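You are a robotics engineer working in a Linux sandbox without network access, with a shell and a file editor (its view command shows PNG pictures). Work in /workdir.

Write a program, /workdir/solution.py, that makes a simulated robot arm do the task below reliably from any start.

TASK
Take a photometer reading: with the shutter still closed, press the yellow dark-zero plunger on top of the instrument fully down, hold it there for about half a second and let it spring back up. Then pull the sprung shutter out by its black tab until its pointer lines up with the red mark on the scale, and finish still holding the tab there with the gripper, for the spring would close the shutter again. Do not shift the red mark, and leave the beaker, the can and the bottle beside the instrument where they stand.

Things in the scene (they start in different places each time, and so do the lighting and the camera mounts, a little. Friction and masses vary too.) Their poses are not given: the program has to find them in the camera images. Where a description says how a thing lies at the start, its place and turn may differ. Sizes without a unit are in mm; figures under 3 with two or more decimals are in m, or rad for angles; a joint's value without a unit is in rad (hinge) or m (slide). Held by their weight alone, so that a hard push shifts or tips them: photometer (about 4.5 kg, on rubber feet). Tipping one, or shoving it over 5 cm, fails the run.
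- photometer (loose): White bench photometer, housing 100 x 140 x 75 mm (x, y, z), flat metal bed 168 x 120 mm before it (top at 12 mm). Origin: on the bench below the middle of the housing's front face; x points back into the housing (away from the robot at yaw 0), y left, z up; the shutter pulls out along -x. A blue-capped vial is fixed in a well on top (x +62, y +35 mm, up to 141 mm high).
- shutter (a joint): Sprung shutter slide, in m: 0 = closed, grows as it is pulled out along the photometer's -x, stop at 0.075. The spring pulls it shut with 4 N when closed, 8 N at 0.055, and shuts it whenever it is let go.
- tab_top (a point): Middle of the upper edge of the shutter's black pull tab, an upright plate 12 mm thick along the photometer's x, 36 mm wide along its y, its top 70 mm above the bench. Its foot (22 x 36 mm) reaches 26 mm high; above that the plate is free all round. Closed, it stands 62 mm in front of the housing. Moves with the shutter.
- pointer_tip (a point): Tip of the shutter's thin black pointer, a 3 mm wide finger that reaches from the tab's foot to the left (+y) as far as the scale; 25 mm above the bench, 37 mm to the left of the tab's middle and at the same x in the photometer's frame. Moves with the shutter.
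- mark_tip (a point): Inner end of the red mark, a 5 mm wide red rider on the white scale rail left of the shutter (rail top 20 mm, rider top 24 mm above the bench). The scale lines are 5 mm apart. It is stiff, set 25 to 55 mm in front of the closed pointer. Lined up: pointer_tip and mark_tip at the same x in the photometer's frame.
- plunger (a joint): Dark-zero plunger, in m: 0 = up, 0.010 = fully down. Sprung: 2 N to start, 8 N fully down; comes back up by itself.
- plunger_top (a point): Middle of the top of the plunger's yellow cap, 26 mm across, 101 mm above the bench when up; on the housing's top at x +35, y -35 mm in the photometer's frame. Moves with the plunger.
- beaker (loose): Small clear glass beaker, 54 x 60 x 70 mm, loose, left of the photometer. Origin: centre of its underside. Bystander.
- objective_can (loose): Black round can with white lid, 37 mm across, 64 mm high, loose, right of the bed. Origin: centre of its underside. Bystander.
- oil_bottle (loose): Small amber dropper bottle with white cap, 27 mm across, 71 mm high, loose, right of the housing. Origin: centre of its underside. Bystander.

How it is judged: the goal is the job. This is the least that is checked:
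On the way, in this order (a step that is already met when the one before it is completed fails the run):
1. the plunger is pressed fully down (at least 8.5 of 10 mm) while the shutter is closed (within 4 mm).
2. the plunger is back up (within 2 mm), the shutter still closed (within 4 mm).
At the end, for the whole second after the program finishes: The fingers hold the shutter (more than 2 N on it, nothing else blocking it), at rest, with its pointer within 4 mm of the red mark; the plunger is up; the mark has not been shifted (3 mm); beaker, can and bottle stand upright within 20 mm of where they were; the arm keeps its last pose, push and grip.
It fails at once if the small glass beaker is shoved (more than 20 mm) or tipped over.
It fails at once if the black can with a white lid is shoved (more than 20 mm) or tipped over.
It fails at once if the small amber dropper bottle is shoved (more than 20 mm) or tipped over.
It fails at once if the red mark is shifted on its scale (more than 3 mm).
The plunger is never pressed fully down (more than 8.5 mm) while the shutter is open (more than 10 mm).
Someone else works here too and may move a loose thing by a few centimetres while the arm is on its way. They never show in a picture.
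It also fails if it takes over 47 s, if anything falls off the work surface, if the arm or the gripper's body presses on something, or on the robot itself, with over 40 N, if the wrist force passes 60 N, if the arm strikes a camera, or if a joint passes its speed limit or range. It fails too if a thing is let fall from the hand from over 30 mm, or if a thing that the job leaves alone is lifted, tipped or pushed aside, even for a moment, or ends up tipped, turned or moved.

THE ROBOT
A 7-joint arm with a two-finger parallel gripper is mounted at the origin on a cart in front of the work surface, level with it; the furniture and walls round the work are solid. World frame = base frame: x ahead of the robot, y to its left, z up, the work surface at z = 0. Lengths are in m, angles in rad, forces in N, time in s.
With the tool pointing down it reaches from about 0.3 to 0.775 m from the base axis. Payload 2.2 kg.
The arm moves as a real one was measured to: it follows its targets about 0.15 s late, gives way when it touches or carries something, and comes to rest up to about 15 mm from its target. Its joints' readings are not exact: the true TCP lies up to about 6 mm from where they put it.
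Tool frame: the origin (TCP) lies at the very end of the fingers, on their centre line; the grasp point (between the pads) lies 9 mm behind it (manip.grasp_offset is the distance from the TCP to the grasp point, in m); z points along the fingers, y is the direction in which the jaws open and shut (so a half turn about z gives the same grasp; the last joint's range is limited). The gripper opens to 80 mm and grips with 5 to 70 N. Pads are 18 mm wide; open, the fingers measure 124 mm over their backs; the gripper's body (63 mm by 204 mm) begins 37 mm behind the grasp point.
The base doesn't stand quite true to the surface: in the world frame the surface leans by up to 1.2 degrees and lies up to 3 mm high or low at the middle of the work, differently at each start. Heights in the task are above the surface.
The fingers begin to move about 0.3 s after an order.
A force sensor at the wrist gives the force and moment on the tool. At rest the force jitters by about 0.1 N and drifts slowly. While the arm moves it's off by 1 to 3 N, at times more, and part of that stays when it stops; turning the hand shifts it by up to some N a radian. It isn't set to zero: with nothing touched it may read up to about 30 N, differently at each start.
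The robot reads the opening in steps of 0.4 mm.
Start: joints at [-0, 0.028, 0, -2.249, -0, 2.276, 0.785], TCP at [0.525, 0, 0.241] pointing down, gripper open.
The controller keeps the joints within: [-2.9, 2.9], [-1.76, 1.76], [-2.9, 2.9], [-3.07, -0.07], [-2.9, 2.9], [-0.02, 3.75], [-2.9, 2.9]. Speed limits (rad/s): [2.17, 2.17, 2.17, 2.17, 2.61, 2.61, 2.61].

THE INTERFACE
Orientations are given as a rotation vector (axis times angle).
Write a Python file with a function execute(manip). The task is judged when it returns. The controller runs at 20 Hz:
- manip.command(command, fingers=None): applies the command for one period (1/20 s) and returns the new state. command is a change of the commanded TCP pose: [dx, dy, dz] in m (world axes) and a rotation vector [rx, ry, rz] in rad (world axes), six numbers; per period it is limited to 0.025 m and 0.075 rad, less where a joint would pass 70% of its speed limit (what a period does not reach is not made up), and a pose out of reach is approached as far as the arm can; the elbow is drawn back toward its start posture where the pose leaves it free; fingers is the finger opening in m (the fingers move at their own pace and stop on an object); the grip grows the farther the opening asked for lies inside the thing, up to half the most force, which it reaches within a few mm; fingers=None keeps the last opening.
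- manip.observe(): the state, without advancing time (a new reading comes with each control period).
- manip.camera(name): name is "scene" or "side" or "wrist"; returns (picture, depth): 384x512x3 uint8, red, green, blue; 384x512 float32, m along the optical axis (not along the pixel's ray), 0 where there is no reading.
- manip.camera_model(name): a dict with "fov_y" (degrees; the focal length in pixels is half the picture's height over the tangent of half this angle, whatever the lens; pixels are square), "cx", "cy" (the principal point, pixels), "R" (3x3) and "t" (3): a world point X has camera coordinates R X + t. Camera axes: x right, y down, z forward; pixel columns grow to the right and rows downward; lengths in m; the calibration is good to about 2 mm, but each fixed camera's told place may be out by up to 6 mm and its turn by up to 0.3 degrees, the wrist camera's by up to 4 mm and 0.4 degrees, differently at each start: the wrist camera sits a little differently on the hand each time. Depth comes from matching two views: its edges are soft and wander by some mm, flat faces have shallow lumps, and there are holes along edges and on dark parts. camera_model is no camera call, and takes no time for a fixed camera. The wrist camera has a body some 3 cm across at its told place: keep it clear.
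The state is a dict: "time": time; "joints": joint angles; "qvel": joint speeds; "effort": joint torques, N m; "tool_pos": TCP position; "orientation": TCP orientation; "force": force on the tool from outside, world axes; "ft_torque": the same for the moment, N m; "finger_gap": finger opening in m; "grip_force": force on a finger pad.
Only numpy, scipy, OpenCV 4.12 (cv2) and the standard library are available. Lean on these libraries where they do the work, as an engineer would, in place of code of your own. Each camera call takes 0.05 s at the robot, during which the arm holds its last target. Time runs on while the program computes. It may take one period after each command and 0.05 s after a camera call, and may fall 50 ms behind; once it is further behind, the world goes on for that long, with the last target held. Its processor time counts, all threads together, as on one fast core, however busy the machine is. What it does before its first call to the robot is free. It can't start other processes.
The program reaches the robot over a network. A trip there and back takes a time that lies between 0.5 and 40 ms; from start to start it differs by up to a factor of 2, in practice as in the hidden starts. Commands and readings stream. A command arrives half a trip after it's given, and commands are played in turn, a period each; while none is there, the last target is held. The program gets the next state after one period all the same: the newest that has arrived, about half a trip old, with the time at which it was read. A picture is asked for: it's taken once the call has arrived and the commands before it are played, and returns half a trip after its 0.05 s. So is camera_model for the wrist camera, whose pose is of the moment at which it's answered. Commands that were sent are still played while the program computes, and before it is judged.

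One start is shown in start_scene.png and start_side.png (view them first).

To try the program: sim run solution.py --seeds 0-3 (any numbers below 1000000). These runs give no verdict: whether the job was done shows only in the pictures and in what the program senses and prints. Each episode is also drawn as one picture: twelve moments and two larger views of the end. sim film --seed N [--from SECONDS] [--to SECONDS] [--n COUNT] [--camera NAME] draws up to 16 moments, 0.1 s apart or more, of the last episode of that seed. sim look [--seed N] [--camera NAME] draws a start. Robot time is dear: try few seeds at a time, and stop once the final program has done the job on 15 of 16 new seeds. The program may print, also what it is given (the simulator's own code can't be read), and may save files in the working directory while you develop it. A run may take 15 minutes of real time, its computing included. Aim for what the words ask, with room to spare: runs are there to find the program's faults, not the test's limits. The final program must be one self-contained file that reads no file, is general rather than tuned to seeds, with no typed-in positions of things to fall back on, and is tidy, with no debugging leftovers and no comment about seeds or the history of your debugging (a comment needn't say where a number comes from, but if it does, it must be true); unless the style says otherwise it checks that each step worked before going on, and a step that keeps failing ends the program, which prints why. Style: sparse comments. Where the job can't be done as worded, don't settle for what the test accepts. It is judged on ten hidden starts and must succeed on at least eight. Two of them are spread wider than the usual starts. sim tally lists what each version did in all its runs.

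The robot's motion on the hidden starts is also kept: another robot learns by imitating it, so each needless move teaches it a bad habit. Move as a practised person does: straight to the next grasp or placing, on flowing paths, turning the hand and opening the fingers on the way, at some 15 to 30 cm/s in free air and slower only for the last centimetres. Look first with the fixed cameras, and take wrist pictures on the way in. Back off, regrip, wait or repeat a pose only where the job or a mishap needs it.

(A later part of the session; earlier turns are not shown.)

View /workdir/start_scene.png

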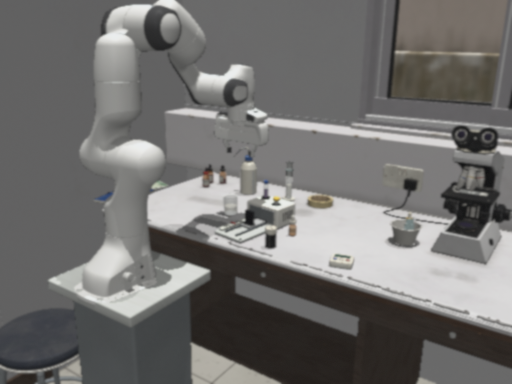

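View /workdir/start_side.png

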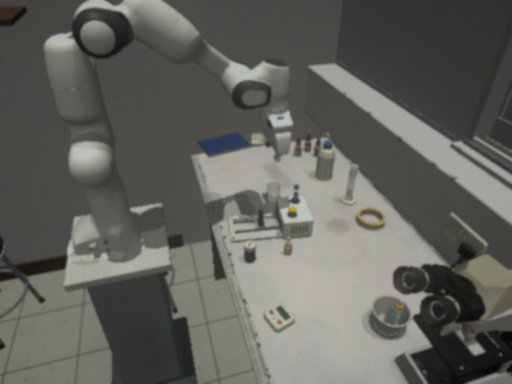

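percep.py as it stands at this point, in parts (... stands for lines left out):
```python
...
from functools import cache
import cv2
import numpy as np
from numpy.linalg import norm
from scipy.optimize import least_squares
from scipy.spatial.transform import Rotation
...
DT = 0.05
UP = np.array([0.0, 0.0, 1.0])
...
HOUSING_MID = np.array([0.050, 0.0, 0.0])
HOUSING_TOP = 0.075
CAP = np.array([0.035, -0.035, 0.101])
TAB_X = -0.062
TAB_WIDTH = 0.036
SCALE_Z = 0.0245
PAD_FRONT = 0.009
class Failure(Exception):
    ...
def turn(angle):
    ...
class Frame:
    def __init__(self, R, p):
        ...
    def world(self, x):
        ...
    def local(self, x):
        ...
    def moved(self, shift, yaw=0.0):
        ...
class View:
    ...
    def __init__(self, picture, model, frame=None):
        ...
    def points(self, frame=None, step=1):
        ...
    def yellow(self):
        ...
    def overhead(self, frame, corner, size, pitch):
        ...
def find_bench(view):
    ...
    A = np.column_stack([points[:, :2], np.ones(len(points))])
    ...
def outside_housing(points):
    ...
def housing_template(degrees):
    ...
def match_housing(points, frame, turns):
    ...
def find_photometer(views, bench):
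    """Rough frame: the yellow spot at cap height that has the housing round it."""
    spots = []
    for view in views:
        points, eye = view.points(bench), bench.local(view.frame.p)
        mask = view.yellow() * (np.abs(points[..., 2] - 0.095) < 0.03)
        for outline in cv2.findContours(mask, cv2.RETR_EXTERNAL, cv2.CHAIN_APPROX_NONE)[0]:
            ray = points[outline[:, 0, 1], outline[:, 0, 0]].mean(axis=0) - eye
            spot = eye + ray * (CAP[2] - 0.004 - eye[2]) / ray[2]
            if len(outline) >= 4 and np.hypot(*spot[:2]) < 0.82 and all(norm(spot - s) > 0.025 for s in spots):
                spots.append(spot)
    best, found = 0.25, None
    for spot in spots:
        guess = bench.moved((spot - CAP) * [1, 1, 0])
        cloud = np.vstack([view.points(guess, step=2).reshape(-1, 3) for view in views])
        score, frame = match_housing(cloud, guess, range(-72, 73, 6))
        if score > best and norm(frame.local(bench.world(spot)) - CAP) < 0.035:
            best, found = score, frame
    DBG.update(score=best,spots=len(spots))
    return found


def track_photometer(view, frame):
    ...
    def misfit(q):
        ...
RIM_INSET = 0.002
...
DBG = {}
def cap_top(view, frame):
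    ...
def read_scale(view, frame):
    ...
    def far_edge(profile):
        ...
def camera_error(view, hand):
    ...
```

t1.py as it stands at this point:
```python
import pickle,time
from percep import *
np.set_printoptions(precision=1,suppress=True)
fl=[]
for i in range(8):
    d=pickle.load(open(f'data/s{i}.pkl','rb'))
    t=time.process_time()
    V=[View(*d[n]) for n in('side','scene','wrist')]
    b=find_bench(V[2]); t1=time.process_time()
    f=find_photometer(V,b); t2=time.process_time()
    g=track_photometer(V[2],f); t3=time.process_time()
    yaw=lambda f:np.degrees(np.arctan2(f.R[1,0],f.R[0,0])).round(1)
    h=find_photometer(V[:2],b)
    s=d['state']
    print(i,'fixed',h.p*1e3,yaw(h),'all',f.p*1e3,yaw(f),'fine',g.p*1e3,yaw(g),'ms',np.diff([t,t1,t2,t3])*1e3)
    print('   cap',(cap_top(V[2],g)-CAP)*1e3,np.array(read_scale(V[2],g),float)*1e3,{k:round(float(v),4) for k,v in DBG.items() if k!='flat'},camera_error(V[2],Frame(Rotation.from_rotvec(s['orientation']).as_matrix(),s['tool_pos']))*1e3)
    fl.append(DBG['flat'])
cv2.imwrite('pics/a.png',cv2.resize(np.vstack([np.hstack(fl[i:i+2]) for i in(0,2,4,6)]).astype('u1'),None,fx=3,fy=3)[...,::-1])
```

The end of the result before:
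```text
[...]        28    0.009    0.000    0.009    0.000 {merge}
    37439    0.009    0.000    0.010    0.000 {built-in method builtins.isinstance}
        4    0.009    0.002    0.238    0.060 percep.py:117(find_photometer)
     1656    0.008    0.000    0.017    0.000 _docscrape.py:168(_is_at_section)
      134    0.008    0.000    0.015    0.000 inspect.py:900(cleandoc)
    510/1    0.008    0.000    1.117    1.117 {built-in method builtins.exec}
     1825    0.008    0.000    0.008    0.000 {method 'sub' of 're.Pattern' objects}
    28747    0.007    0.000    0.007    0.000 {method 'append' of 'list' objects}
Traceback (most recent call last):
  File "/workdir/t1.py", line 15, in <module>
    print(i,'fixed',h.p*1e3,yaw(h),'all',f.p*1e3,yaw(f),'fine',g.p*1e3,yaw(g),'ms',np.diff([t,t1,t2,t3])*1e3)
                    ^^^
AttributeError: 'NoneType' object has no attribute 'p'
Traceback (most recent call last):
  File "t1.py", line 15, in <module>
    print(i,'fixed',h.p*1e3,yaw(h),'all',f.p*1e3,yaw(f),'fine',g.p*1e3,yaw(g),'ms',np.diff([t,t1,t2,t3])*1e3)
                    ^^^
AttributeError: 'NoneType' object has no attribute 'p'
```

```bash
cd /workdir; python3 - <<'E'
s=open('percep.py').read()
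s=s.replace('''    spots = []
    for view in views:
        points, eye = view.points(bench), bench.local(view.frame.p)
''','''    clouds = [view.points(bench) for view in views]
    spots = []
    for view, points in zip(views, clouds):
        eye = bench.local(view.frame.p)
''')
s=s.replace('''        guess = bench.moved((spot - CAP) * [1, 1, 0])
        cloud = np.vstack([view.points(guess, step=2).reshape(-1, 3) for view in views])
        score, frame = match_housing(cloud, guess, range(-72, 73, 6))
''','''        origin = (spot - CAP) * [1, 1, 0]
        near = np.vstack([c[cv2.inRange(c, spot - 0.16, spot + 0.16) > 0][::s] for c, s in zip(clouds, (1, 1, 7))])
        score, frame = match_housing(near - origin, bench.moved(origin), range(-72, 73, 6))
''')
s=s.replace('''        near = np.vstack([c[cv2.inRange(c, spot - 0.16, spot + 0.16) > 0][::s] for c, s in zip(clouds, (1, 1, 7))])
''','''        near = np.vstack([c[cv2.inRange(c, spot - 0.16, spot + 0.16) > 0] for c in clouds])
''')
open('percep.py','w').write(s)
E
sed -i 's/h=find_photometer(V\[:2\],b)/h=find_photometer(V[:2],b);print(DBG["score"])/' t1.py; python3 t1.py
```

```text
1.1189083820662769
0 fixed [544.4 -79.    5.3] -24.0 all [549.4 -89.    5.3] -24.0 fine [550.6 -79.9   5.5] -23.8 ms [13.3 98.  31.2]
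   cap [ 0.2  0.7 -0.3] [ -60.5 -109.9] {'score': 1.1189, 'spots': 1.0, 'n': 332.0, 'res': 0.001, 'mean': -0.0009, 'inner': 16.0, 'dark': 0.4539} [-2.2  1.8  0. ]
0.9005847953216374
1 fixed [593.5  63.9  -0.8] 30.0 all [594.2  73.4  -1. ] 18.0 fine [598.4  74.3  -0.7] 21.2 ms [ 9.2 64.7 28.3]
   cap [-0.   0.  -0.1] [-61.3 -95. ] {'score': 0.9006, 'spots': 1.0, 'n': 207.0, 'res': 0.0008, 'mean': -0.0006, 'inner': 18.0, 'dark': 0.5378} [-1.8 -2.3  0. ]
1.0526315789473684
2 fixed [ 629.5 -103.7    1.7] -18.0 all [ 624.5 -118.7    1.7] -18.0 fine [ 634.4 -113.2    1.9] -20.1 ms [ 6.  65.2 29.7]
   cap [-0.6 -0.3 -0.1] [ -60.9 -103.3] {'score': 1.0526, 'spots': 1.0, 'n': 155.0, 'res': 0.0006, 'mean': -0.0002, 'inner': 15.0, 'dark': 0.7028} [-3.3  0.7  0. ]
0.9337231968810916
3 fixed [548.2 -16.3   1.5] 0.0 all [553.5 -21.5   1.7] 6.0 fine [553.3 -21.9   1.7] 3.7 ms [ 8.4 76.1 28.9]
   cap [ 0.4  1.2 -0.4] [-61.6 -88.1] {'score': 0.9337, 'spots': 1.0, 'n': 288.0, 'res': 0.0009, 'mean': -0.0008, 'inner': 19.0, 'dark': 0.5995} [0.3 0.5 0. ]
1.0331384015594542
4 fixed [597.  -70.1   0.7] -24.0 all [597.  -70.1   0.7] -24.0 fine [614.4 -71.8   1. ] -20.6 ms [ 6.9 65.2 26.1]
   cap [-0.5 -0.1 -0.2] [ -61.7 -104.3] {'score': 1.0331, 'spots': 1.0, 'n': 222.0, 'res': 0.0008, 'mean': -0.0004, 'inner': 15.0, 'dark': 0.6202} [-0.1  0.3  0. ]
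1.003898635477583
5 fixed [616.8  37.9  -0.4] -12.0 all [611.8  27.9  -0.5] -12.0 fine [626.2  24.7  -0.4] -10.7 ms [ 6.3 66.9 27. ]
   cap [-0.6  2.  -0.1] [-61.2 -87.1] {'score': 1.0039, 'spots': 1.0, 'n': 127.0, 'res': 0.0005, 'mean': -0.0001, 'inner': 20.0, 'dark': 0.6396} [2.4 1.2 0. ]
1.0487329434697856
6 fixed [ 615.6 -140.5    5.8] -0.0 all [ 615.9 -140.2    5.8] -6.0 fine [ 620.5 -147.4    6.2] -6.3 ms [ 8.2 59.5 25.3]
   cap [-2.9  8.4 -1.3] [ -62.1 -115.2] {'score': 1.0487, 'spots': 1.0, 'n': 125.0, 'res': 0.0004, 'mean': 0.0, 'inner': 18.0, 'dark': 0.6764} [-0.4  1.5  0. ]
0.9259259259259259
7 fixed [590.7 114.3   2.1] -12.0 all [590.7 109.3   2.1] -12.0 fine [601.  109.4   2.8] -13.4 ms [ 6.2 65.9 28.5]
   cap [-0.  -0.1  0. ] [-62.2 -95.4] {'score': 0.9259, 'spots': 1.0, 'n': 198.0, 'res': 0.0007, 'mean': -0.0003, 'inner': 17.0, 'dark': 0.6619} [-0.4 -0.9  0. ]
```

```bash
cd /workdir; sed -i 's/best, found = 0.25, None/best, found = 0.5, None/' percep.py; cat > motion.py <<'E'


PRESS_TURN = np.radians(30)
GRIP_Z = 0.050
TOOL_DOWN = np.diag([1.0, -1.0, -1.0])


def limit(v, most):
    return v * min(1.0, most / (norm(v) + 1e-12))


def rotvec(R):
    return Rotation.from_matrix(R).as_rotvec()


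def matrix(v):
    return Rotation.from_rotvec(v).as_matrix()


class Arm:
    """Leads the hand along a smooth reference and trims away the arm's standing error."""

    def __init__(self, manip):
        self.manip = manip
        self.state = manip.observe()
        self.ref = self.hand()
        self.sent = self.hand()
        self.expected = self.hand()
        self.velocity, self.spin = np.zeros(3), np.zeros(3)
        self.trim, self.turn_trim = np.zeros(3), np.zeros(3)
        self.fingers = None
        self.gain = np.ones(3)

    def hand(self):
        return Frame(matrix(self.state["orientation"]), np.array(self.state["tool_pos"]))

    def step(self, velocity=np.zeros(3), spin=np.zeros(3)):
        self.velocity += limit(velocity - self.velocity, 1.0 * DT)
        self.spin += limit(spin - self.spin, 4.0 * DT)
        self.ref = Frame(matrix(self.spin * DT) @ self.ref.R, self.ref.p + self.velocity * DT)
        target = Frame(matrix(self.turn_trim) @ self.ref.R, self.ref.p + self.trim)
        move, twist = limit(target.p - self.sent.p, 0.024), limit(rotvec(target.R @ self.sent.R.T), 0.07)
        self.sent = Frame(matrix(twist) @ self.sent.R, self.sent.p + move)
        before = self.state["time"]
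        self.state = self.manip.command(np.r_[move, twist], self.fingers)
        share = 1 - np.exp(-(self.state["time"] - before) / 0.17)
        e, hand = self.expected, self.hand()
        self.expected = e = Frame(matrix(share * rotvec(self.ref.R @ e.R.T)) @ e.R, e.p + share * (self.ref.p - e.p))
        calm = 1 / (1 + (norm(self.velocity) / 0.1) ** 2)
        self.trim = limit(self.trim + 2.5 * DT * calm * self.gain * (e.p - hand.p), 0.03)
        self.turn_trim = limit(self.turn_trim + 1.5 * DT * calm * rotvec(e.R @ hand.R.T), 0.06)
        LOG.append(dict(t=self.state['time'], ref=self.ref.p, exp=e.p, trim=self.trim, sent=self.sent.p, Rref=self.ref.R, Rsent=self.sent.R, s=self.state))

    def steer(self, goal, R, arch=0.0, top=0.25, end=0.0):
        """One period toward `goal`, from above if `arch` is set; returns the way left."""
        turn_left = rotvec(R @ self.ref.R.T)
        offset = goal - self.ref.p
        aim = offset + UP * min(arch, 2.0 * norm(offset[:2]) + 0.1 * max(norm(turn_left) - 0.03, 0))
        way = norm(aim) + norm(aim - offset)
        speed = min(top, np.sqrt(0.8 * way + 0.005) - np.sqrt(0.005) + end)
        spin = limit(turn_left * np.clip(1.5 * speed / (way + 1e-6), 2.0, 6.0), 1.2)
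        self.step(limit(aim / DT / 1.5, speed), spin)
        return way

    def wait(self, seconds):
        for _ in range(round(seconds / DT)):
            self.step()


class Job:
    def __init__(self, manip):
        self.manip = manip
        self.arm = Arm(manip)
        views = [View(manip.camera(n), manip.camera_model(n)) for n in ("side", "scene", "wrist")]
        self.arm.state = manip.observe()
        hand, wrist = self.arm.hand(), views[2]
        self.error = camera_error(wrist, hand)
        self.mount = Frame(hand.R.T @ wrist.frame.R, hand.local(wrist.frame.p) - self.error)
        wrist.frame = Frame(wrist.frame.R, hand.world(self.mount.p))
        self.frame = find_photometer(views, find_bench(wrist))
        self.frame = track_photometer(wrist, self.frame) or self.frame
        PICS.append(dict(view=wrist, frame=self.frame, t=0, tag='start', mount=self.mount))

    def look(self, tag):
        t0 = self.arm.state['time']
        picture = self.manip.camera("wrist")
        s1 = self.manip.observe()
        view = View(picture, self.manip.camera_model("wrist"))
        s2 = self.manip.observe()
        view.frame.p = view.frame.p - self.arm.hand().R @ self.error
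        frame = track_photometer(view, self.frame)
        PICS.append(dict(view=view, frame=frame, t=t0, s1=s1, s2=s2, tag=tag))
        if frame:
            self.frame = frame
        return view

    def approach(self, point, yaw, arch, looks, end):
        looks = list(looks)
        while True:
            way = self.arm.steer(self.frame.world(point), self.frame.R @ turn(yaw) @ TOOL_DOWN, arch, end=end)
            if looks and way < looks[0]:
                self.look('way%.3f' % looks.pop(0))
            if way < 0.003:
                return

    def press(self):
        arm = self.arm
        arm.fingers = 0.0
        self.approach(CAP + 0.012 * UP, PRESS_TURN, 0.06, (0.12, 0.04), 0.03)
        f0 = arm.state["force"][2]
        arm.gain = np.array([1, 1, 0.])
        R = self.frame.R @ turn(PRESS_TURN) @ TOOL_DOWN
        while arm.state["force"][2] - f0 < 12 and self.frame.local(arm.ref.p)[2] > 0.06:
            arm.step(-0.03 * self.frame.R[:, 2])
        arm.wait(0.3)
        self.look('hold')
        arm.wait(0.3)
        while self.frame.local(arm.hand().p)[2] < 0.1:
            arm.step(0.12 * UP)
        arm.gain = np.ones(3)

    def pull(self):
        arm = self.arm
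        arm.fingers = 0.064
        point = np.array([TAB_X, 0, GRIP_Z])
        self.approach(point, 0.0, 0.085, (0.11, 0.04), 0.0)
        R = self.frame.R @ TOOL_DOWN
        for _ in range(6):
            arm.steer(self.frame.world(point), R)
        arm.fingers = 0.02
        view = self.look('closing')
        pointer, mark = read_scale(view, self.frame)
        print(pointer, mark)
        arm.wait(0.9)
        arm.gain = np.zeros(3)
        goal = arm.ref.p + self.frame.R[:, 0] * (mark - pointer)
        arm.gain = np.array([1, 1, 0.])
        while arm.steer(goal, R, top=0.08) > 0.001:
            pass
        for _ in range(4):
            arm.wait(0.3)
            print(read_scale(self.look('pulled'), self.frame))
        arm.gain = np.zeros(3)
        arm.wait(1)
        print(read_scale(self.look('end'), self.frame))


LOG, PICS = [], []


def execute(manip):
    import pickle, traceback
    job = Job(manip)
    try:
        job.press()
        job.pull()
    except Exception:
        traceback.print_exc()
    nm = 'data/r%d.pkl' % round(abs(LOG[0]['s']['force'][0]) * 1e4)
    for p in PICS:
        v = p['view']; p['view'] = (v.rgb, v.depth, v.K, v.frame.R, v.frame.p)
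        for k in ('frame', 'mount'):
            if p.get(k): p[k] = (p[k].R, p[k].p)
    pickle.dump((LOG, PICS), open(nm, 'wb'))
    print(nm)
E
cat percep.py motion.py > exp.py; sim run exp.py --seeds 1-2
```

```text
seed 1: ran (7.98 s, 0.09 s of it while the program computed)
  peaks (forces smoothed over 0.04 s; joint_speed as a share of its limit): {'wrist_N': 18.89, 'joint_speed': 0.52}
  printed:
    Traceback (most recent call last):
      File "/workdir/exp.py", line 374, in execute
        job.pull()
        ~~~~~~~~^^
      File "/workdir/exp.py", line 354, in pull
        goal = arm.ref.p + self.frame.R[:, 0] * (mark - pointer)
                                                 ~~~~~^~~~~~~~~
    TypeError: unsupported operand type(s) for -: 'NoneType' and 'NoneType'
    None None
    data/r16279.pkl
seed 2: ran (8.81 s, 0.12 s of it while the program computed)
  peaks (forces smoothed over 0.04 s; joint_speed as a share of its limit): {'wrist_N': 16.8, 'joint_speed': 0.42}
  printed:
    Traceback (most recent call last):
      File "/workdir/exp.py", line 374, in execute
        job.pull()
        ~~~~~~~~^^
      File "/workdir/exp.py", line 354, in pull
        goal = arm.ref.p + self.frame.R[:, 0] * (mark - pointer)
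                                                 ~~~~~^~~~~~~~~
    TypeError: unsupported operand type(s) for -: 'NoneType' and 'NoneType'
    None None
    data/r4261.pkl
seed 1 drawn, picture: /workdir/pics/film_10_1.png
seed 2 drawn, picture: /workdir/pics/film_10_2.png
2 run
```

View /workdir/pics/film_10_1.png

```bash
cd /workdir; cat > an.py <<'E'
import pickle,sys
from percep import *
np.set_printoptions(precision=1,suppress=True,linewidth=200)
ims=[]
for nm in sys.argv[2:]:
    L,P=pickle.load(open(nm,'rb'))
    F=Frame(*P[0]['frame'])
    f0=L[0]['s']['force']
    if 'l' in sys.argv[1]:
      for l in L:
        s=l['s'];R=Rotation.from_rotvec(s['orientation']).as_matrix()
        print('%.2f'%l['t'],'ref',F.local(l['ref'])*1e3,'act',F.local(s['tool_pos'])*1e3,'trim',l['trim']@F.R*1e3,'F',(s['force']-f0)@F.R,'rot',np.degrees(Rotation.from_matrix(l['Rref']@R.T).as_rotvec()),'g %.1f %.0f'%(s['finger_gap']*1e3,s['grip_force']))
    for p in P:
        if p['frame']:
            G=Frame(*p['frame']);print(p['tag'],p['t'],p.get('s1',{}).get('time'),p.get('s2',{}).get('time'),F.local(G.p)*1e3,F.local(G.world(CAP))*1e3,np.degrees(Rotation.from_matrix(F.R.T@G.R).as_rotvec()),'cam',F.local(p['view'][4])*1e3)
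        else: print(p['tag'],None)
        ims.append(p['view'][0])
while len(ims)%4: ims.append(ims[0]*0)
cv2.imwrite('pics/a.png',np.vstack([np.hstack(ims[i:i+4]) for i in range(0,len(ims),4)])[...,::-1])
E
python3 an.py l data/r16279.pkl;python3 an.py p data/r16279.pkl data/r4261.pkl
```

View /workdir/pics/a.png

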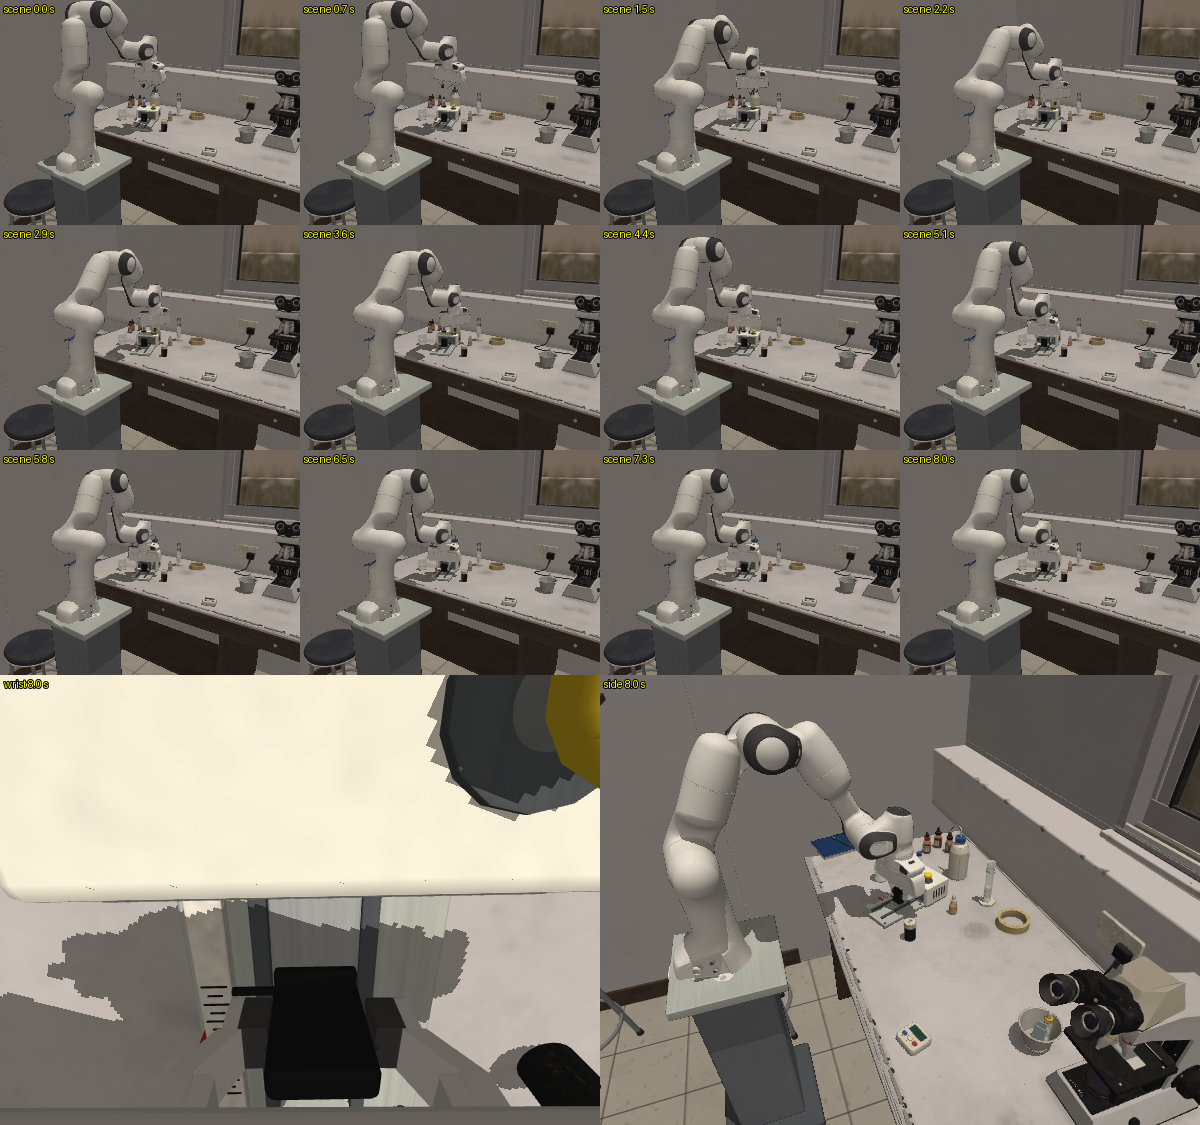

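```text
0.43 ref [-98.2 -42.1 237.7] act [-100.4  -42.2  238.8] trim [ 0.1  0.  -0.1] F [0. 0. 0.] rot [-0.   0.   0.6] g 80.3 0
0.48 ref [-93.7 -41.9 235.5] act [-100.4  -42.2  238.8] trim [ 0.3  0.  -0.1] F [ 0.  -0.1  0.1] rot [-0.   0.   1.7] g 80.3 0
0.53 ref [-87.  -41.5 232.2] act [-100.5  -42.2  238.8] trim [ 0.5  0.  -0.2] F [-0.   0.1  0.1] rot [-0.   0.1  3.4] g 80.3 0
0.58 ref [-78.  -41.1 227.8] act [-100.4  -42.1  238.6] trim [ 0.7  0.  -0.4] F [0.2 0.1 0.7] rot [-0.1  0.1  5.7] g 80.3 0
0.63 ref [-66.8 -40.5 222.3] act [-100.2  -41.7  237.9] trim [ 1.   0.  -0.5] F [-0.9 -0.2 -0.3] rot [-0.1  0.1  8.3] g 80.3 0
0.68 ref [-55.6 -40.  216.8] act [-98.7 -40.7 236.8] trim [ 1.4  0.  -0.6] F [-1.2  0.2 -0.6] rot [-0.1  0.  10.9] g 80.3 0
0.73 ref [-44.4 -39.5 211.3] act [-94.5 -39.3 235.1] trim [ 1.8  0.  -0.8] F [-1.7  0.6 -1.8] rot [-0.2  0.1 12.9] g 80.3 0
0.78 ref [-33.2 -38.9 205.8] act [-87.4 -37.7 232.7] trim [ 2.3 -0.  -1.1] F [-1.1 -0.1 -0.6] rot [-0.2  0.3 14.3] g 77.6 0
0.83 ref [-21.9 -38.4 200.4] act [-78.  -35.9 229.1] trim [ 2.8 -0.1 -1.3] F [-2.4  0.5  1. ] rot [-0.4  0.5 15.3] g 73.7 0
0.88 ref [-10.7 -37.8 194.9] act [-66.9 -34.2 224.3] trim [ 3.2 -0.2 -1.6] F [-1.2  0.5  0.9] rot [-0.5  0.6 15.8] g 68.7 0
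0.93 ref [  0.5 -37.3 189.4] act [-55.  -32.9 218.4] trim [ 3.7 -0.3 -1.9] F [-1.2  0.9 -0.2] rot [-0.6  0.6 16.1] g 64.0 0
1.12 ref [ 11.4 -35.  183.7] act [-11.5 -31.9 192.7] trim [ 3.8 -0.4 -1.9] F [ 1.1  0.7 -1.1] rot [-0.6  0.3  8.1] g 45.8 0
1.17 ref [ 22.3 -32.7 177.9] act [ -3.8 -32.7 186.6] trim [ 4.  -0.4 -1.9] F [ 0.8  0.5 -2.9] rot [-0.7  0.3 10. ] g 40.7 0
1.22 ref [ 33.  -30.5 172.3] act [  1.  -34.  182.1] trim [ 4.1 -0.4 -1.8] F [ 0.8  0.1 -1.4] rot [-0.6  0.2 12.2] g 35.7 0
1.27 ref [ 42.9 -28.4 167. ] act [  5.6 -34.6 179.5] trim [ 4.4 -0.4 -1.9] F [ 0.6 -0.1 -0.2] rot [-0.6  0.3 13.8] g 30.7 0
1.32 ref [ 50.9 -26.7 160.4] act [ 11.9 -33.6 178.1] trim [ 4.8 -0.3 -1.9] F [-0.3 -0.7  1.9] rot [-0.6  0.6 14.5] g 25.6 0
1.37 ref [ 56.5 -25.5 152.8] act [ 20.3 -31.1 176.6] trim [ 5.2 -0.3 -2.1] F [1.7 0.4 2.3] rot [-0.7  0.9 14.1] g 20.6 0
1.42 ref [ 59.8 -24.8 144.8] act [ 29.8 -27.7 174.1] trim [ 5.5 -0.3 -2.5] F [ 2.1 -0.1  1.3] rot [-0.8  1.2 13.1] g 15.5 0
1.47 ref [ 60.6 -24.6 136.8] act [ 39.2 -24.1 169.7] trim [ 5.8 -0.4 -3. ] F [2.8 2.4 0. ] rot [-0.9  1.4 11.6] g 10.9 0
1.52 ref [ 59.1 -24.9 129.7] act [ 47.4 -21.3 163. ] trim [ 5.8 -0.6 -3.5] F [2.  0.4 2.3] rot [-0.9  1.4  9.9] g 5.8 0
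1.70 ref [ 56.1 -25.8 124.5] act [ 58.3 -20.3 126.8] trim [ 5.6 -0.9 -3.2] F [ 0.   0.8 -2.6] rot [-0.4 -0.3  3. ] g 0.4 0
1.75 ref [ 51.7 -27.6 121.2] act [ 58.9 -21.1 120.6] trim [ 5.3 -1.2 -2.7] F [ 0.9  1.6 -2.8] rot [-0.4 -0.7  2.3] g 0.4 0
1.80 ref [ 45.5 -30.5 119.2] act [ 59.8 -21.9 117.9] trim [ 5.  -1.5 -2.3] F [ 1.5  1.9 -0.1] rot [-0.3 -0.7  1.8] g 0.4 0
1.85 ref [ 41.2 -32.5 115.7] act [ 59.9 -22.7 117.2] trim [ 4.4 -1.8 -1.9] F [1.4 1.8 0.8] rot [-0.3 -0.8  1.3] g 0.4 0
1.90 ref [ 38.9 -33.6 111.2] act [ 59.2 -24.1 116.8] trim [ 3.6 -2.1 -1.7] F [2.2 2.1 1.6] rot [-0.3 -0.8  0.9] g 0.4 0
1.95 ref [ 38.9 -33.6 106.6] act [ 57.4 -26.5 115.5] trim [ 2.7 -2.4 -1.6] F [3.6 2.1 0.6] rot [-0.2 -1.   0.6] g 0.4 0
2.00 ref [ 40.1 -33.  102.6] act [ 54.1 -29.7 112.9] trim [ 1.9 -2.6 -1.5] F [1.9 1.6 0.4] rot [-0.1 -1.2  0.4] g 0.4 0
2.05 ref [ 40.8 -32.7  99.2] act [ 50.4 -33.  109.1] trim [ 1.3 -2.5 -1.5] F [1.3 1.  0.7] rot [-0.1 -1.3  0.2] g 0.4 0
2.10 ref [ 41.1 -32.5  96.5] act [ 46.8 -35.5 104.9] trim [ 0.8 -2.1 -1.3] F [ 1.1  0.5 -0.5] rot [-0.1 -1.4  0.1] g 0.4 0
2.15 ref [ 41.3 -32.5  95. ] act [ 43.9 -36.6 101. ] trim [ 0.6 -1.6 -1. ] F [ 1.5  1.4 -0.8] rot [-0.1 -1.4  0.1] g 0.4 0
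2.20 ref [ 41.3 -32.5  93.5] act [ 43.1 -36.5  98.5] trim [ 0.5 -1.1 -1. ] F [ 3.2 -0.6  1.5] rot [-0.1 -1.1 -0. ] g 0.4 2
2.25 ref [ 41.3 -32.5  92. ] act [ 43.1 -36.4  97.4] trim [ 0.3 -0.7 -1. ] F [ 2.3 -1.1  3.2] rot [-0.2 -0.9 -0.1] g 0.4 2
2.30 ref [ 41.3 -32.5  90.5] act [ 43.2 -36.3  96.7] trim [ 0.1 -0.2 -1. ] F [ 1.8 -1.1  4.1] rot [-0.2 -0.7 -0.1] g 0.4 2
2.35 ref [ 41.3 -32.5  89. ] act [ 43.1 -36.3  96.2] trim [-0.1  0.3 -1. ] F [ 1.5 -1.   4.7] rot [-0.2 -0.6 -0.1] g 0.4 2
2.40 ref [ 41.3 -32.5  87.5] act [ 43.1 -36.3  95.7] trim [-0.3  0.7 -1. ] F [ 1.7 -1.7  5.2] rot [-0.2 -0.5 -0.1] g 0.4 2
2.45 ref [ 41.3 -32.5  86. ] act [ 43.1 -36.2  95.1] trim [-0.5  1.1 -1. ] F [ 1.9 -2.   5.2] rot [-0.2 -0.3 -0.1] g 0.4 2
2.50 ref [ 41.3 -32.5  84.5] act [ 43.  -36.1  94.3] trim [-0.7  1.5 -1. ] F [ 2.7 -1.8  5.5] rot [-0.2 -0.2 -0.1] g 0.4 3
2.55 ref [ 41.3 -32.5  83. ] act [ 43.1 -36.   93.7] trim [-0.9  1.9 -1. ] F [ 2.6 -2.1  5.4] rot [-0.2 -0.1 -0.2] g 0.4 3
2.60 ref [ 41.3 -32.5  81.5] act [ 43. -36.  93.] trim [-1.1  2.3 -1. ] F [ 2.8 -2.3  6.2] rot [-0.1  0.1 -0.2] g 0.4 3
2.65 ref [ 41.3 -32.5  80. ] act [ 43.1 -35.9  92.4] trim [-1.3  2.7 -1. ] F [ 3.3 -2.8  7. ] rot [-0.1  0.2 -0.2] g 0.4 3
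2.70 ref [ 41.3 -32.5  78.5] act [ 43.  -35.8  91.7] trim [-1.5  3.1 -1. ] F [ 3.1 -3.5  7.4] rot [-0.   0.3 -0.3] g 0.4 3
2.75 ref [ 41.3 -32.5  77. ] act [ 43.  -35.8  90.8] trim [-1.7  3.5 -1. ] F [ 3.2 -3.4  7.9] rot [ 0.   0.4 -0.3] g 0.4 4
2.80 ref [ 41.3 -32.5  75.5] act [ 43.2 -35.8  90.2] trim [-2.   3.9 -1. ] F [ 0.5 -2.7 14.1] rot [ 0.1  0.5 -0.3] g 0.4 7
2.85 ref [ 41.3 -32.5  75.5] act [ 43.2 -35.8  90.1] trim [-2.2  4.3 -1. ] F [ 0.5 -3.1 14.4] rot [ 0.2  0.5 -0.3] g 0.4 7
2.90 ref [ 41.3 -32.5  75.5] act [ 43.1 -35.8  90.1] trim [-2.5  4.7 -1. ] F [ 0.4 -2.9 14.9] rot [ 0.2  0.5 -0.4] g 0.4 8
2.95 ref [ 41.3 -32.5  75.5] act [ 43.1 -35.8  90. ] trim [-2.7  5.  -1. ] F [ 0.3 -3.1 15.8] rot [ 0.3  0.5 -0.4] g 0.4 8
3.00 ref [ 41.3 -32.5  75.5] act [ 43.1 -35.8  90. ] trim [-3.   5.4 -1. ] F [ 0.2 -3.3 16.5] rot [ 0.3  0.5 -0.4] g 0.4 8
3.05 ref [ 41.3 -32.5  75.5] act [ 43.1 -35.7  90. ] trim [-3.2  5.8 -1. ] F [ 0.4 -3.6 16.9] rot [ 0.4  0.5 -0.4] g 0.4 9
3.10 ref [ 41.3 -32.5  75.5] act [ 43.1 -35.7  89.9] trim [-3.5  6.2 -1. ] F [ 0.4 -3.6 17. ] rot [ 0.4  0.5 -0.4] g 0.4 8
3.28 ref [ 41.3 -32.5  75.5] act [ 43.1 -35.7  90. ] trim [-3.7  6.6 -1. ] F [ 0.5 -3.9 17. ] rot [ 0.5  0.6 -0.5] g 0.4 8
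3.33 ref [ 41.3 -32.5  75.5] act [ 43.1 -35.7  90. ] trim [-4.  7. -1.] F [ 0.4 -3.9 16.9] rot [ 0.6  0.6 -0.5] g 0.4 8
3.38 ref [ 41.3 -32.5  75.5] act [ 43.1 -35.7  90. ] trim [-4.3  7.4 -1. ] F [ 0.4 -4.  17. ] rot [ 0.6  0.6 -0.5] g 0.4 8
3.43 ref [ 41.3 -32.5  75.5] act [ 43.1 -35.7  90. ] trim [-4.5  7.8 -1. ] F [ 0.4 -4.  17.1] rot [ 0.6  0.6 -0.5] g 0.4 9
3.48 ref [ 41.3 -32.5  75.5] act [ 43.1 -35.7  90. ] trim [-4.8  8.1 -1. ] F [ 0.7 -4.2 17.1] rot [ 0.6  0.6 -0.5] g 0.4 9
3.53 ref [ 41.3 -32.5  75.5] act [ 43.1 -35.6  90. ] trim [-5.   8.5 -1. ] F [ 0.7 -4.3 16.9] rot [ 0.6  0.6 -0.5] g 0.4 8
3.58 ref [ 39.  -31.9  76.4] act [ 43.1 -35.6  90. ] trim [-5.3  8.8 -2.4] F [ 1.1 -4.6 16.6] rot [ 0.6  0.6 -1.1] g 0.4 8
3.63 ref [ 34.5 -30.6  78.2] act [ 43.1 -35.6  90. ] trim [-5.5  9.1 -3.3] F [ 1.5 -4.8 16.7] rot [ 0.7  0.5 -2.3] g 0.4 8
3.68 ref [ 27.8 -28.8  80.9] act [ 43.  -35.6  90. ] trim [-5.8  9.2 -3.8] F [ 2.5 -5.3 16.3] rot [ 0.7  0.5 -4. ] g 0.4 8
3.73 ref [ 18.8 -26.3  84.5] act [ 42.9 -35.5  90. ] trim [-6.1  9.4 -4. ] F [ 5.  -6.  15.3] rot [ 0.6  0.5 -6.2] g 0.4 8
3.78 ref [  7.5 -23.3  89.1] act [ 42.6 -35.4  90.1] trim [-6.4  9.5 -4.2] F [ 8.7 -6.7 14.8] rot [ 0.5  0.6 -8.6] g 0.4 7
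3.83 ref [ -3.7 -20.2  93.6] act [ 42.  -35.2  90.2] trim [-6.8  9.7 -4.3] F [12.1 -7.3 12.6] rot [  0.3   1.  -10.5] g 0.4 6
3.88 ref [-14.9 -17.2  98.1] act [ 39.9 -34.   90.2] trim [-7.3  9.8 -4.3] F [12.2 -7.2 12.1] rot [  0.1   1.3 -11.6] g 0.4 6
3.93 ref [-26.2 -14.1 102.6] act [ 34.6 -31.2  90.4] trim [-7.9 10.  -4.3] F [ 8.6 -3.9  6.7] rot [ -0.    1.3 -12.2] g 3.1 4
3.98 ref [-37.4 -11.  107.1] act [ 25.4 -26.6  90.3] trim [-8.5 10.1 -4.2] F [ 8.4 -1.3  6.7] rot [ -0.1   0.9 -12.3] g 7.4 4
4.03 ref [-48.   -8.1 109.2] act [ 14.2 -20.6  90.8] trim [-9.2 10.2 -4. ] F [8.4 1.1 4.8] rot [ -0.2   0.4 -12.3] g 12.0 3
4.22 ref [-57.1  -5.6 109.3] act [-42.3  -0.3  94.8] trim [-9.2 10.  -3.7] F [-0.9  0.5 -1.7] rot [ 0.1 -2.1 -6.2] g 31.0 0
4.28 ref [-64.5  -3.5 107.6] act [-50.5   1.4  98.2] trim [-9.2  9.7 -3.4] F [ 0.4  1.2 -0. ] rot [ 0.2 -2.  -6.7] g 36.1 0
4.33 ref [-70.1  -1.9 104.2] act [-55.3   1.8 101.5] trim [-9.2  9.3 -3.2] F [1.3 0.6 1.1] rot [ 0.1 -1.8 -7.2] g 41.1 0
4.38 ref [-73.7  -0.8  99.5] act [-59.7   2.1 103.4] trim [-9.2  9.  -3.2] F [ 2.3 -0.1  3. ] rot [ 0.1 -1.7 -7.1] g 46.2 0
4.42 ref [-75.1  -0.4  93.7] act [-65.1   2.6 103.2] trim [-9.1  8.6 -3.2] F [ 1.1 -0.8  2.6] rot [ 0.  -1.7 -6.7] g 51.2 0
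4.47 ref [-74.1  -0.5  87.4] act [-71.2   3.7 101. ] trim [-8.9  8.3 -3.4] F [1.3 0.5 1.5] rot [ 0.  -1.7 -6.1] g 56.3 0
4.53 ref [-70.7  -1.4  80.9] act [-77.2   5.1  97.3] trim [-8.5  8.  -3.5] F [2.7 0.3 1.5] rot [ 0.  -1.7 -5.5] g 60.9 0
4.58 ref [-67.3  -2.2  74.4] act [-82.    6.5  92.7] trim [-7.9  7.7 -3.7] F [ 1.4 -0.   1.2] rot [ 0.  -1.7 -4.9] g 62.9 0
4.62 ref [-65.1  -2.7  68.2] act [-85.4   7.5  88. ] trim [-7.1  7.2 -3.9] F [1.2 0.1 0.2] rot [ 0.  -1.5 -4.3] g 63.6 0
4.67 ref [-63.4  -3.1  62.6] act [-86.5   8.   83.8] trim [-6.   6.7 -4.2] F [-0.3 -0.4 -0.4] rot [ 0.  -1.3 -3.8] g 64.0 0
4.86 ref [-61.5  -2.1  59. ] act [-81.1   6.2  65.3] trim [-4.7  6.1 -4.2] F [ 1.5  0.9 -0.1] rot [-0.1 -0.6 -2.5] g 64.0 0
4.91 ref [-59.8   0.3  57.4] act [-79.4   5.4  60.8] trim [-3.2  5.4 -3.9] F [ 0.7  0.3 -1. ] rot [-0.1 -0.7 -3.5] g 64.0 0
4.96 ref [-59.5   2.   54.7] act [-77.8   5.   57.8] trim [-1.8  4.9 -3.6] F [-0.5 -0.3 -0.7] rot [-0.2 -0.7 -4.3] g 64.0 0
5.01 ref [-59.4   2.6  52. ] act [-75.9   4.7  55.9] trim [-0.3  4.5 -3.3] F [-0.  -0.   0.2] rot [-0.2 -0.7 -4.6] g 64.0 0
5.06 ref [-59.3   2.9  49.8] act [-73.6   5.2  54.8] trim [ 1.1  4.  -3.2] F [-0.4  0.5  0. ] rot [-0.2 -0.6 -4.3] g 64.0 0
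5.11 ref [-59.3   3.2  48. ] act [-71.2   6.3  53.8] trim [ 2.3  3.5 -3.1] F [1.2 0.3 0.4] rot [-0.2 -0.5 -3.8] g 64.0 0
5.16 ref [-59.2   3.4  46.6] act [-69.1   7.8  52.7] trim [ 3.3  2.8 -3.1] F [ 0.5 -0.4  0.8] rot [-0.2 -0.5 -3.2] g 64.0 0
5.21 ref [-59.2   3.5  45.4] act [-67.3   8.9  51.2] trim [ 4.2  2.1 -3.2] F [1.3 0.9 0.1] rot [-0.2 -0.5 -2.5] g 64.0 0
5.26 ref [-59.1   3.6  44.5] act [-65.8   9.5  49.4] trim [ 5.   1.2 -3.2] F [ 1.1  1.7 -1.3] rot [-0.2 -0.4 -2. ] g 64.0 0
5.31 ref [-59.1   3.7  43.8] act [-64.5   9.5  47.6] trim [ 5.6  0.4 -3.2] F [0.3 0.9 0.1] rot [-0.2 -0.4 -1.5] g 64.0 0
5.36 ref [-59.1   3.7  43.3] act [-63.4   9.   45.8] trim [ 6.1 -0.3 -3.1] F [ 0.4 -0.3  0.1] rot [-0.1 -0.4 -1.1] g 64.0 0
5.41 ref [-59.1   3.8  42.9] act [-62.3   7.9  44.2] trim [ 6.4 -0.9 -2.9] F [ 0.2  0.3 -0.8] rot [-0.1 -0.3 -0.7] g 64.0 0
5.46 ref [-59.1   3.8  42.6] act [-61.4   6.7  42.9] trim [ 6.7 -1.3 -2.7] F [0.6 0.1 0. ] rot [-0.  -0.3 -0.4] g 64.0 0
5.51 ref [-59.1   3.8  42.4] act [-60.5   5.6  41.9] trim [ 6.9 -1.5 -2.4] F [0.8 0.2 0.2] rot [ 0.  -0.3 -0.2] g 64.0 0
5.56 ref [-59.1   3.8  42.2] act [-59.6   4.7  41.3] trim [ 6.9 -1.7 -2.1] F [ 1.6 -0.2  0.4] rot [ 0.  -0.2 -0.1] g 64.0 0
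5.61 ref [-59.1   3.8  42.1] act [-58.9   4.   40.9] trim [ 6.9 -1.7 -1.8] F [ 0.7  0.7 -0.1] rot [ 0.1 -0.2  0.1] g 64.0 0
5.79 ref [-59.1   3.8  42.1] act [-57.2   3.3  41.1] trim [ 6.6 -1.7 -1.6] F [0.6 0.4 0.1] rot [ 0.1 -0.1  0.2] g 64.0 0
5.84 ref [-59.1   3.8  42.1] act [-57.2   3.2  41.2] trim [ 6.4 -1.6 -1.5] F [0.7 0.2 0.3] rot [ 0.1 -0.1  0.3] g 64.0 0
5.89 ref [-59.1   3.8  42.1] act [-57.2   3.3  41.2] trim [ 6.2 -1.5 -1.3] F [0.5 0.4 0.1] rot [ 0.1 -0.1  0.3] g 64.0 0
5.94 ref [-59.1   3.8  42.1] act [-57.1   3.2  41.2] trim [ 5.9 -1.5 -1.2] F [0.5 0.4 0.3] rot [ 0.1 -0.1  0.3] g 64.0 0
5.99 ref [-59.1   3.8  42.1] act [-57.1   3.2  41.2] trim [ 5.7 -1.4 -1.1] F [0.3 0.4 0.2] rot [ 0.1 -0.1  0.3] g 64.0 0
6.04 ref [-59.1   3.8  42.1] act [-57.2   3.2  41.2] trim [ 5.4 -1.3 -1. ] F [0.5 0.2 0.2] rot [ 0.1 -0.1  0.3] g 64.0 0
6.09 ref [-59.1   3.8  42.1] act [-57.1   3.3  41.2] trim [ 5.2 -1.2 -0.8] F [0.5 0.4 0.2] rot [ 0.1 -0.1  0.3] g 64.0 0
6.14 ref [-59.1   3.8  42.1] act [-57.1   3.3  41.2] trim [ 4.9 -1.2 -0.7] F [0.4 0.4 0.2] rot [ 0.1 -0.1  0.3] g 61.3 0
6.19 ref [-59.1   3.8  42.1] act [-57.1   3.2  41.2] trim [ 4.7 -1.1 -0.6] F [0.5 0.4 0.2] rot [ 0.1 -0.1  0.3] g 57.0 0
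6.24 ref [-59.1   3.8  42.1] act [-57.1   3.2  41.2] trim [ 4.5 -1.  -0.5] F [0.5 0.4 0.3] rot [ 0.1 -0.1  0.3] g 52.4 0
6.29 ref [-59.1   3.8  42.1] act [-57.2   3.2  41.2] trim [ 4.2 -0.9 -0.4] F [0.5 0.4 0.2] rot [ 0.1 -0.1  0.3] g 47.3 0
6.34 ref [-59.1   3.8  42.1] act [-57.1   3.2  41.2] trim [ 4.  -0.9 -0.3] F [0.4 0.5 0.2] rot [ 0.1 -0.1  0.3] g 42.7 0
6.39 ref [-59.1   3.8  42.1] act [-56.8   5.1  41.1] trim [ 3.7 -1.  -0.1] F [-1.4  5.3  2.5] rot [-0.  -0.1  0.2] g 37.6 2
6.44 ref [-59.1   3.8  42.1] act [-56.8   6.   41. ] trim [ 3.4 -1.3  0. ] F [-0.5  4.5  3.2] rot [-0.1 -0.1  0.1] g 35.7 35
6.49 ref [-59.1   3.8  42.1] act [-56.8   5.9  41. ] trim [ 3.1 -1.5  0.1] F [-0.9  4.   3. ] rot [-0.1 -0.1  0.1] g 35.7 35
6.54 ref [-59.1   3.8  42.1] act [-56.8   5.9  41. ] trim [ 2.8 -1.8  0.3] F [-1.   3.9  3.1] rot [-0.1 -0.1  0.1] g 35.7 35
6.59 ref [-59.1   3.8  42.1] act [-56.8   5.9  41. ] trim [ 2.5 -2.1  0.4] F [-0.9  3.8  3. ] rot [-0.  -0.1  0.1] g 35.7 35
6.64 ref [-59.1   3.8  42.1] act [-56.8   5.9  41. ] trim [ 2.3 -2.3  0.6] F [-1.   3.8  3.1] rot [-0.1 -0.1  0.1] g 35.7 35
start 0 None None [0. 0. 0.] [ 35. -35. 101.] [0. 0. 0.] cam [-22.8 -66.1 331.9]
way0.120 0.9333 1.025 1.0667 [ 16.9   5.9 -11.9] [ 55.2 -25.4  89.1] [-0.   0.   5.7] cam [ 55.8 -25.6 294.4]
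way0.040 1.5167 1.6167 1.65 [  4.    0.1 -19.1] [ 41.4 -32.4  81.9] [-0.  0.  4.] cam [125.3  25.2 229.5]
hold None
way0.110 None
way0.040 4.675 4.7667 4.8083 [ 2.9  3.1 -8.2] [ 37.5 -32.3  92.8] [-0.   0.  -0.7] cam [ -1.5  23.5 162.1]
closing None
start 0 None None [0. 0. 0.] [ 35. -35. 101.] [0. 0. 0.] cam [-22.8 -66.1 331.9]
way0.120 0.9333 1.025 1.0667 [ 16.9   5.9 -11.9] [ 55.2 -25.4  89.1] [-0.   0.   5.7] cam [ 55.8 -25.6 294.4]
way0.040 1.5167 1.6167 1.65 [  4.    0.1 -19.1] [ 41.4 -32.4  81.9] [-0.  0.  4.] cam [125.3  25.2 229.5]
hold None
way0.110 None
way0.040 4.675 4.7667 4.8083 [ 2.9  3.1 -8.2] [ 37.5 -32.3  92.8] [-0.   0.  -0.7] cam [ -1.5  23.5 162.1]
closing None
start 0 None None [0. 0. 0.] [ 35. -35. 101.] [0. 0. 0.] cam [-65.8 103.8 331.3]
way0.120 1.2083 1.3 1.3417 [19.6 -9.9 -8.9] [ 54.9 -44.7  92.1] [0.  0.  0.4] cam [ 52.7  34.1 283.6]
way0.040 1.7417 1.8417 1.875 [  7.9  -8.5 -22.3] [ 43.2 -43.2  78.7] [0.  0.  0.5] cam [119.9  -1.6 239. ]
hold 3.225 3.3167 3.3583 [  0.2   2.2 -11.6] [ 35.2 -32.9  89.4] [ 0.   0.  -0.1] cam [112.5   7.1 178.3]
way0.110 4.5583 4.6583 4.7 [-23.4  10.4  -6.4] [  9.  -27.   94.6] [ 0.   0.  -4.1] cam [ 38.7  35.5 204.4]
way0.040 5.15 5.2417 5.2833 [ -5.9  -3.2 -10.7] [ 28.1 -39.2  90.3] [ 0.   0.  -1.7] cam [-18.8  32.6 170.9]
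closing None
```

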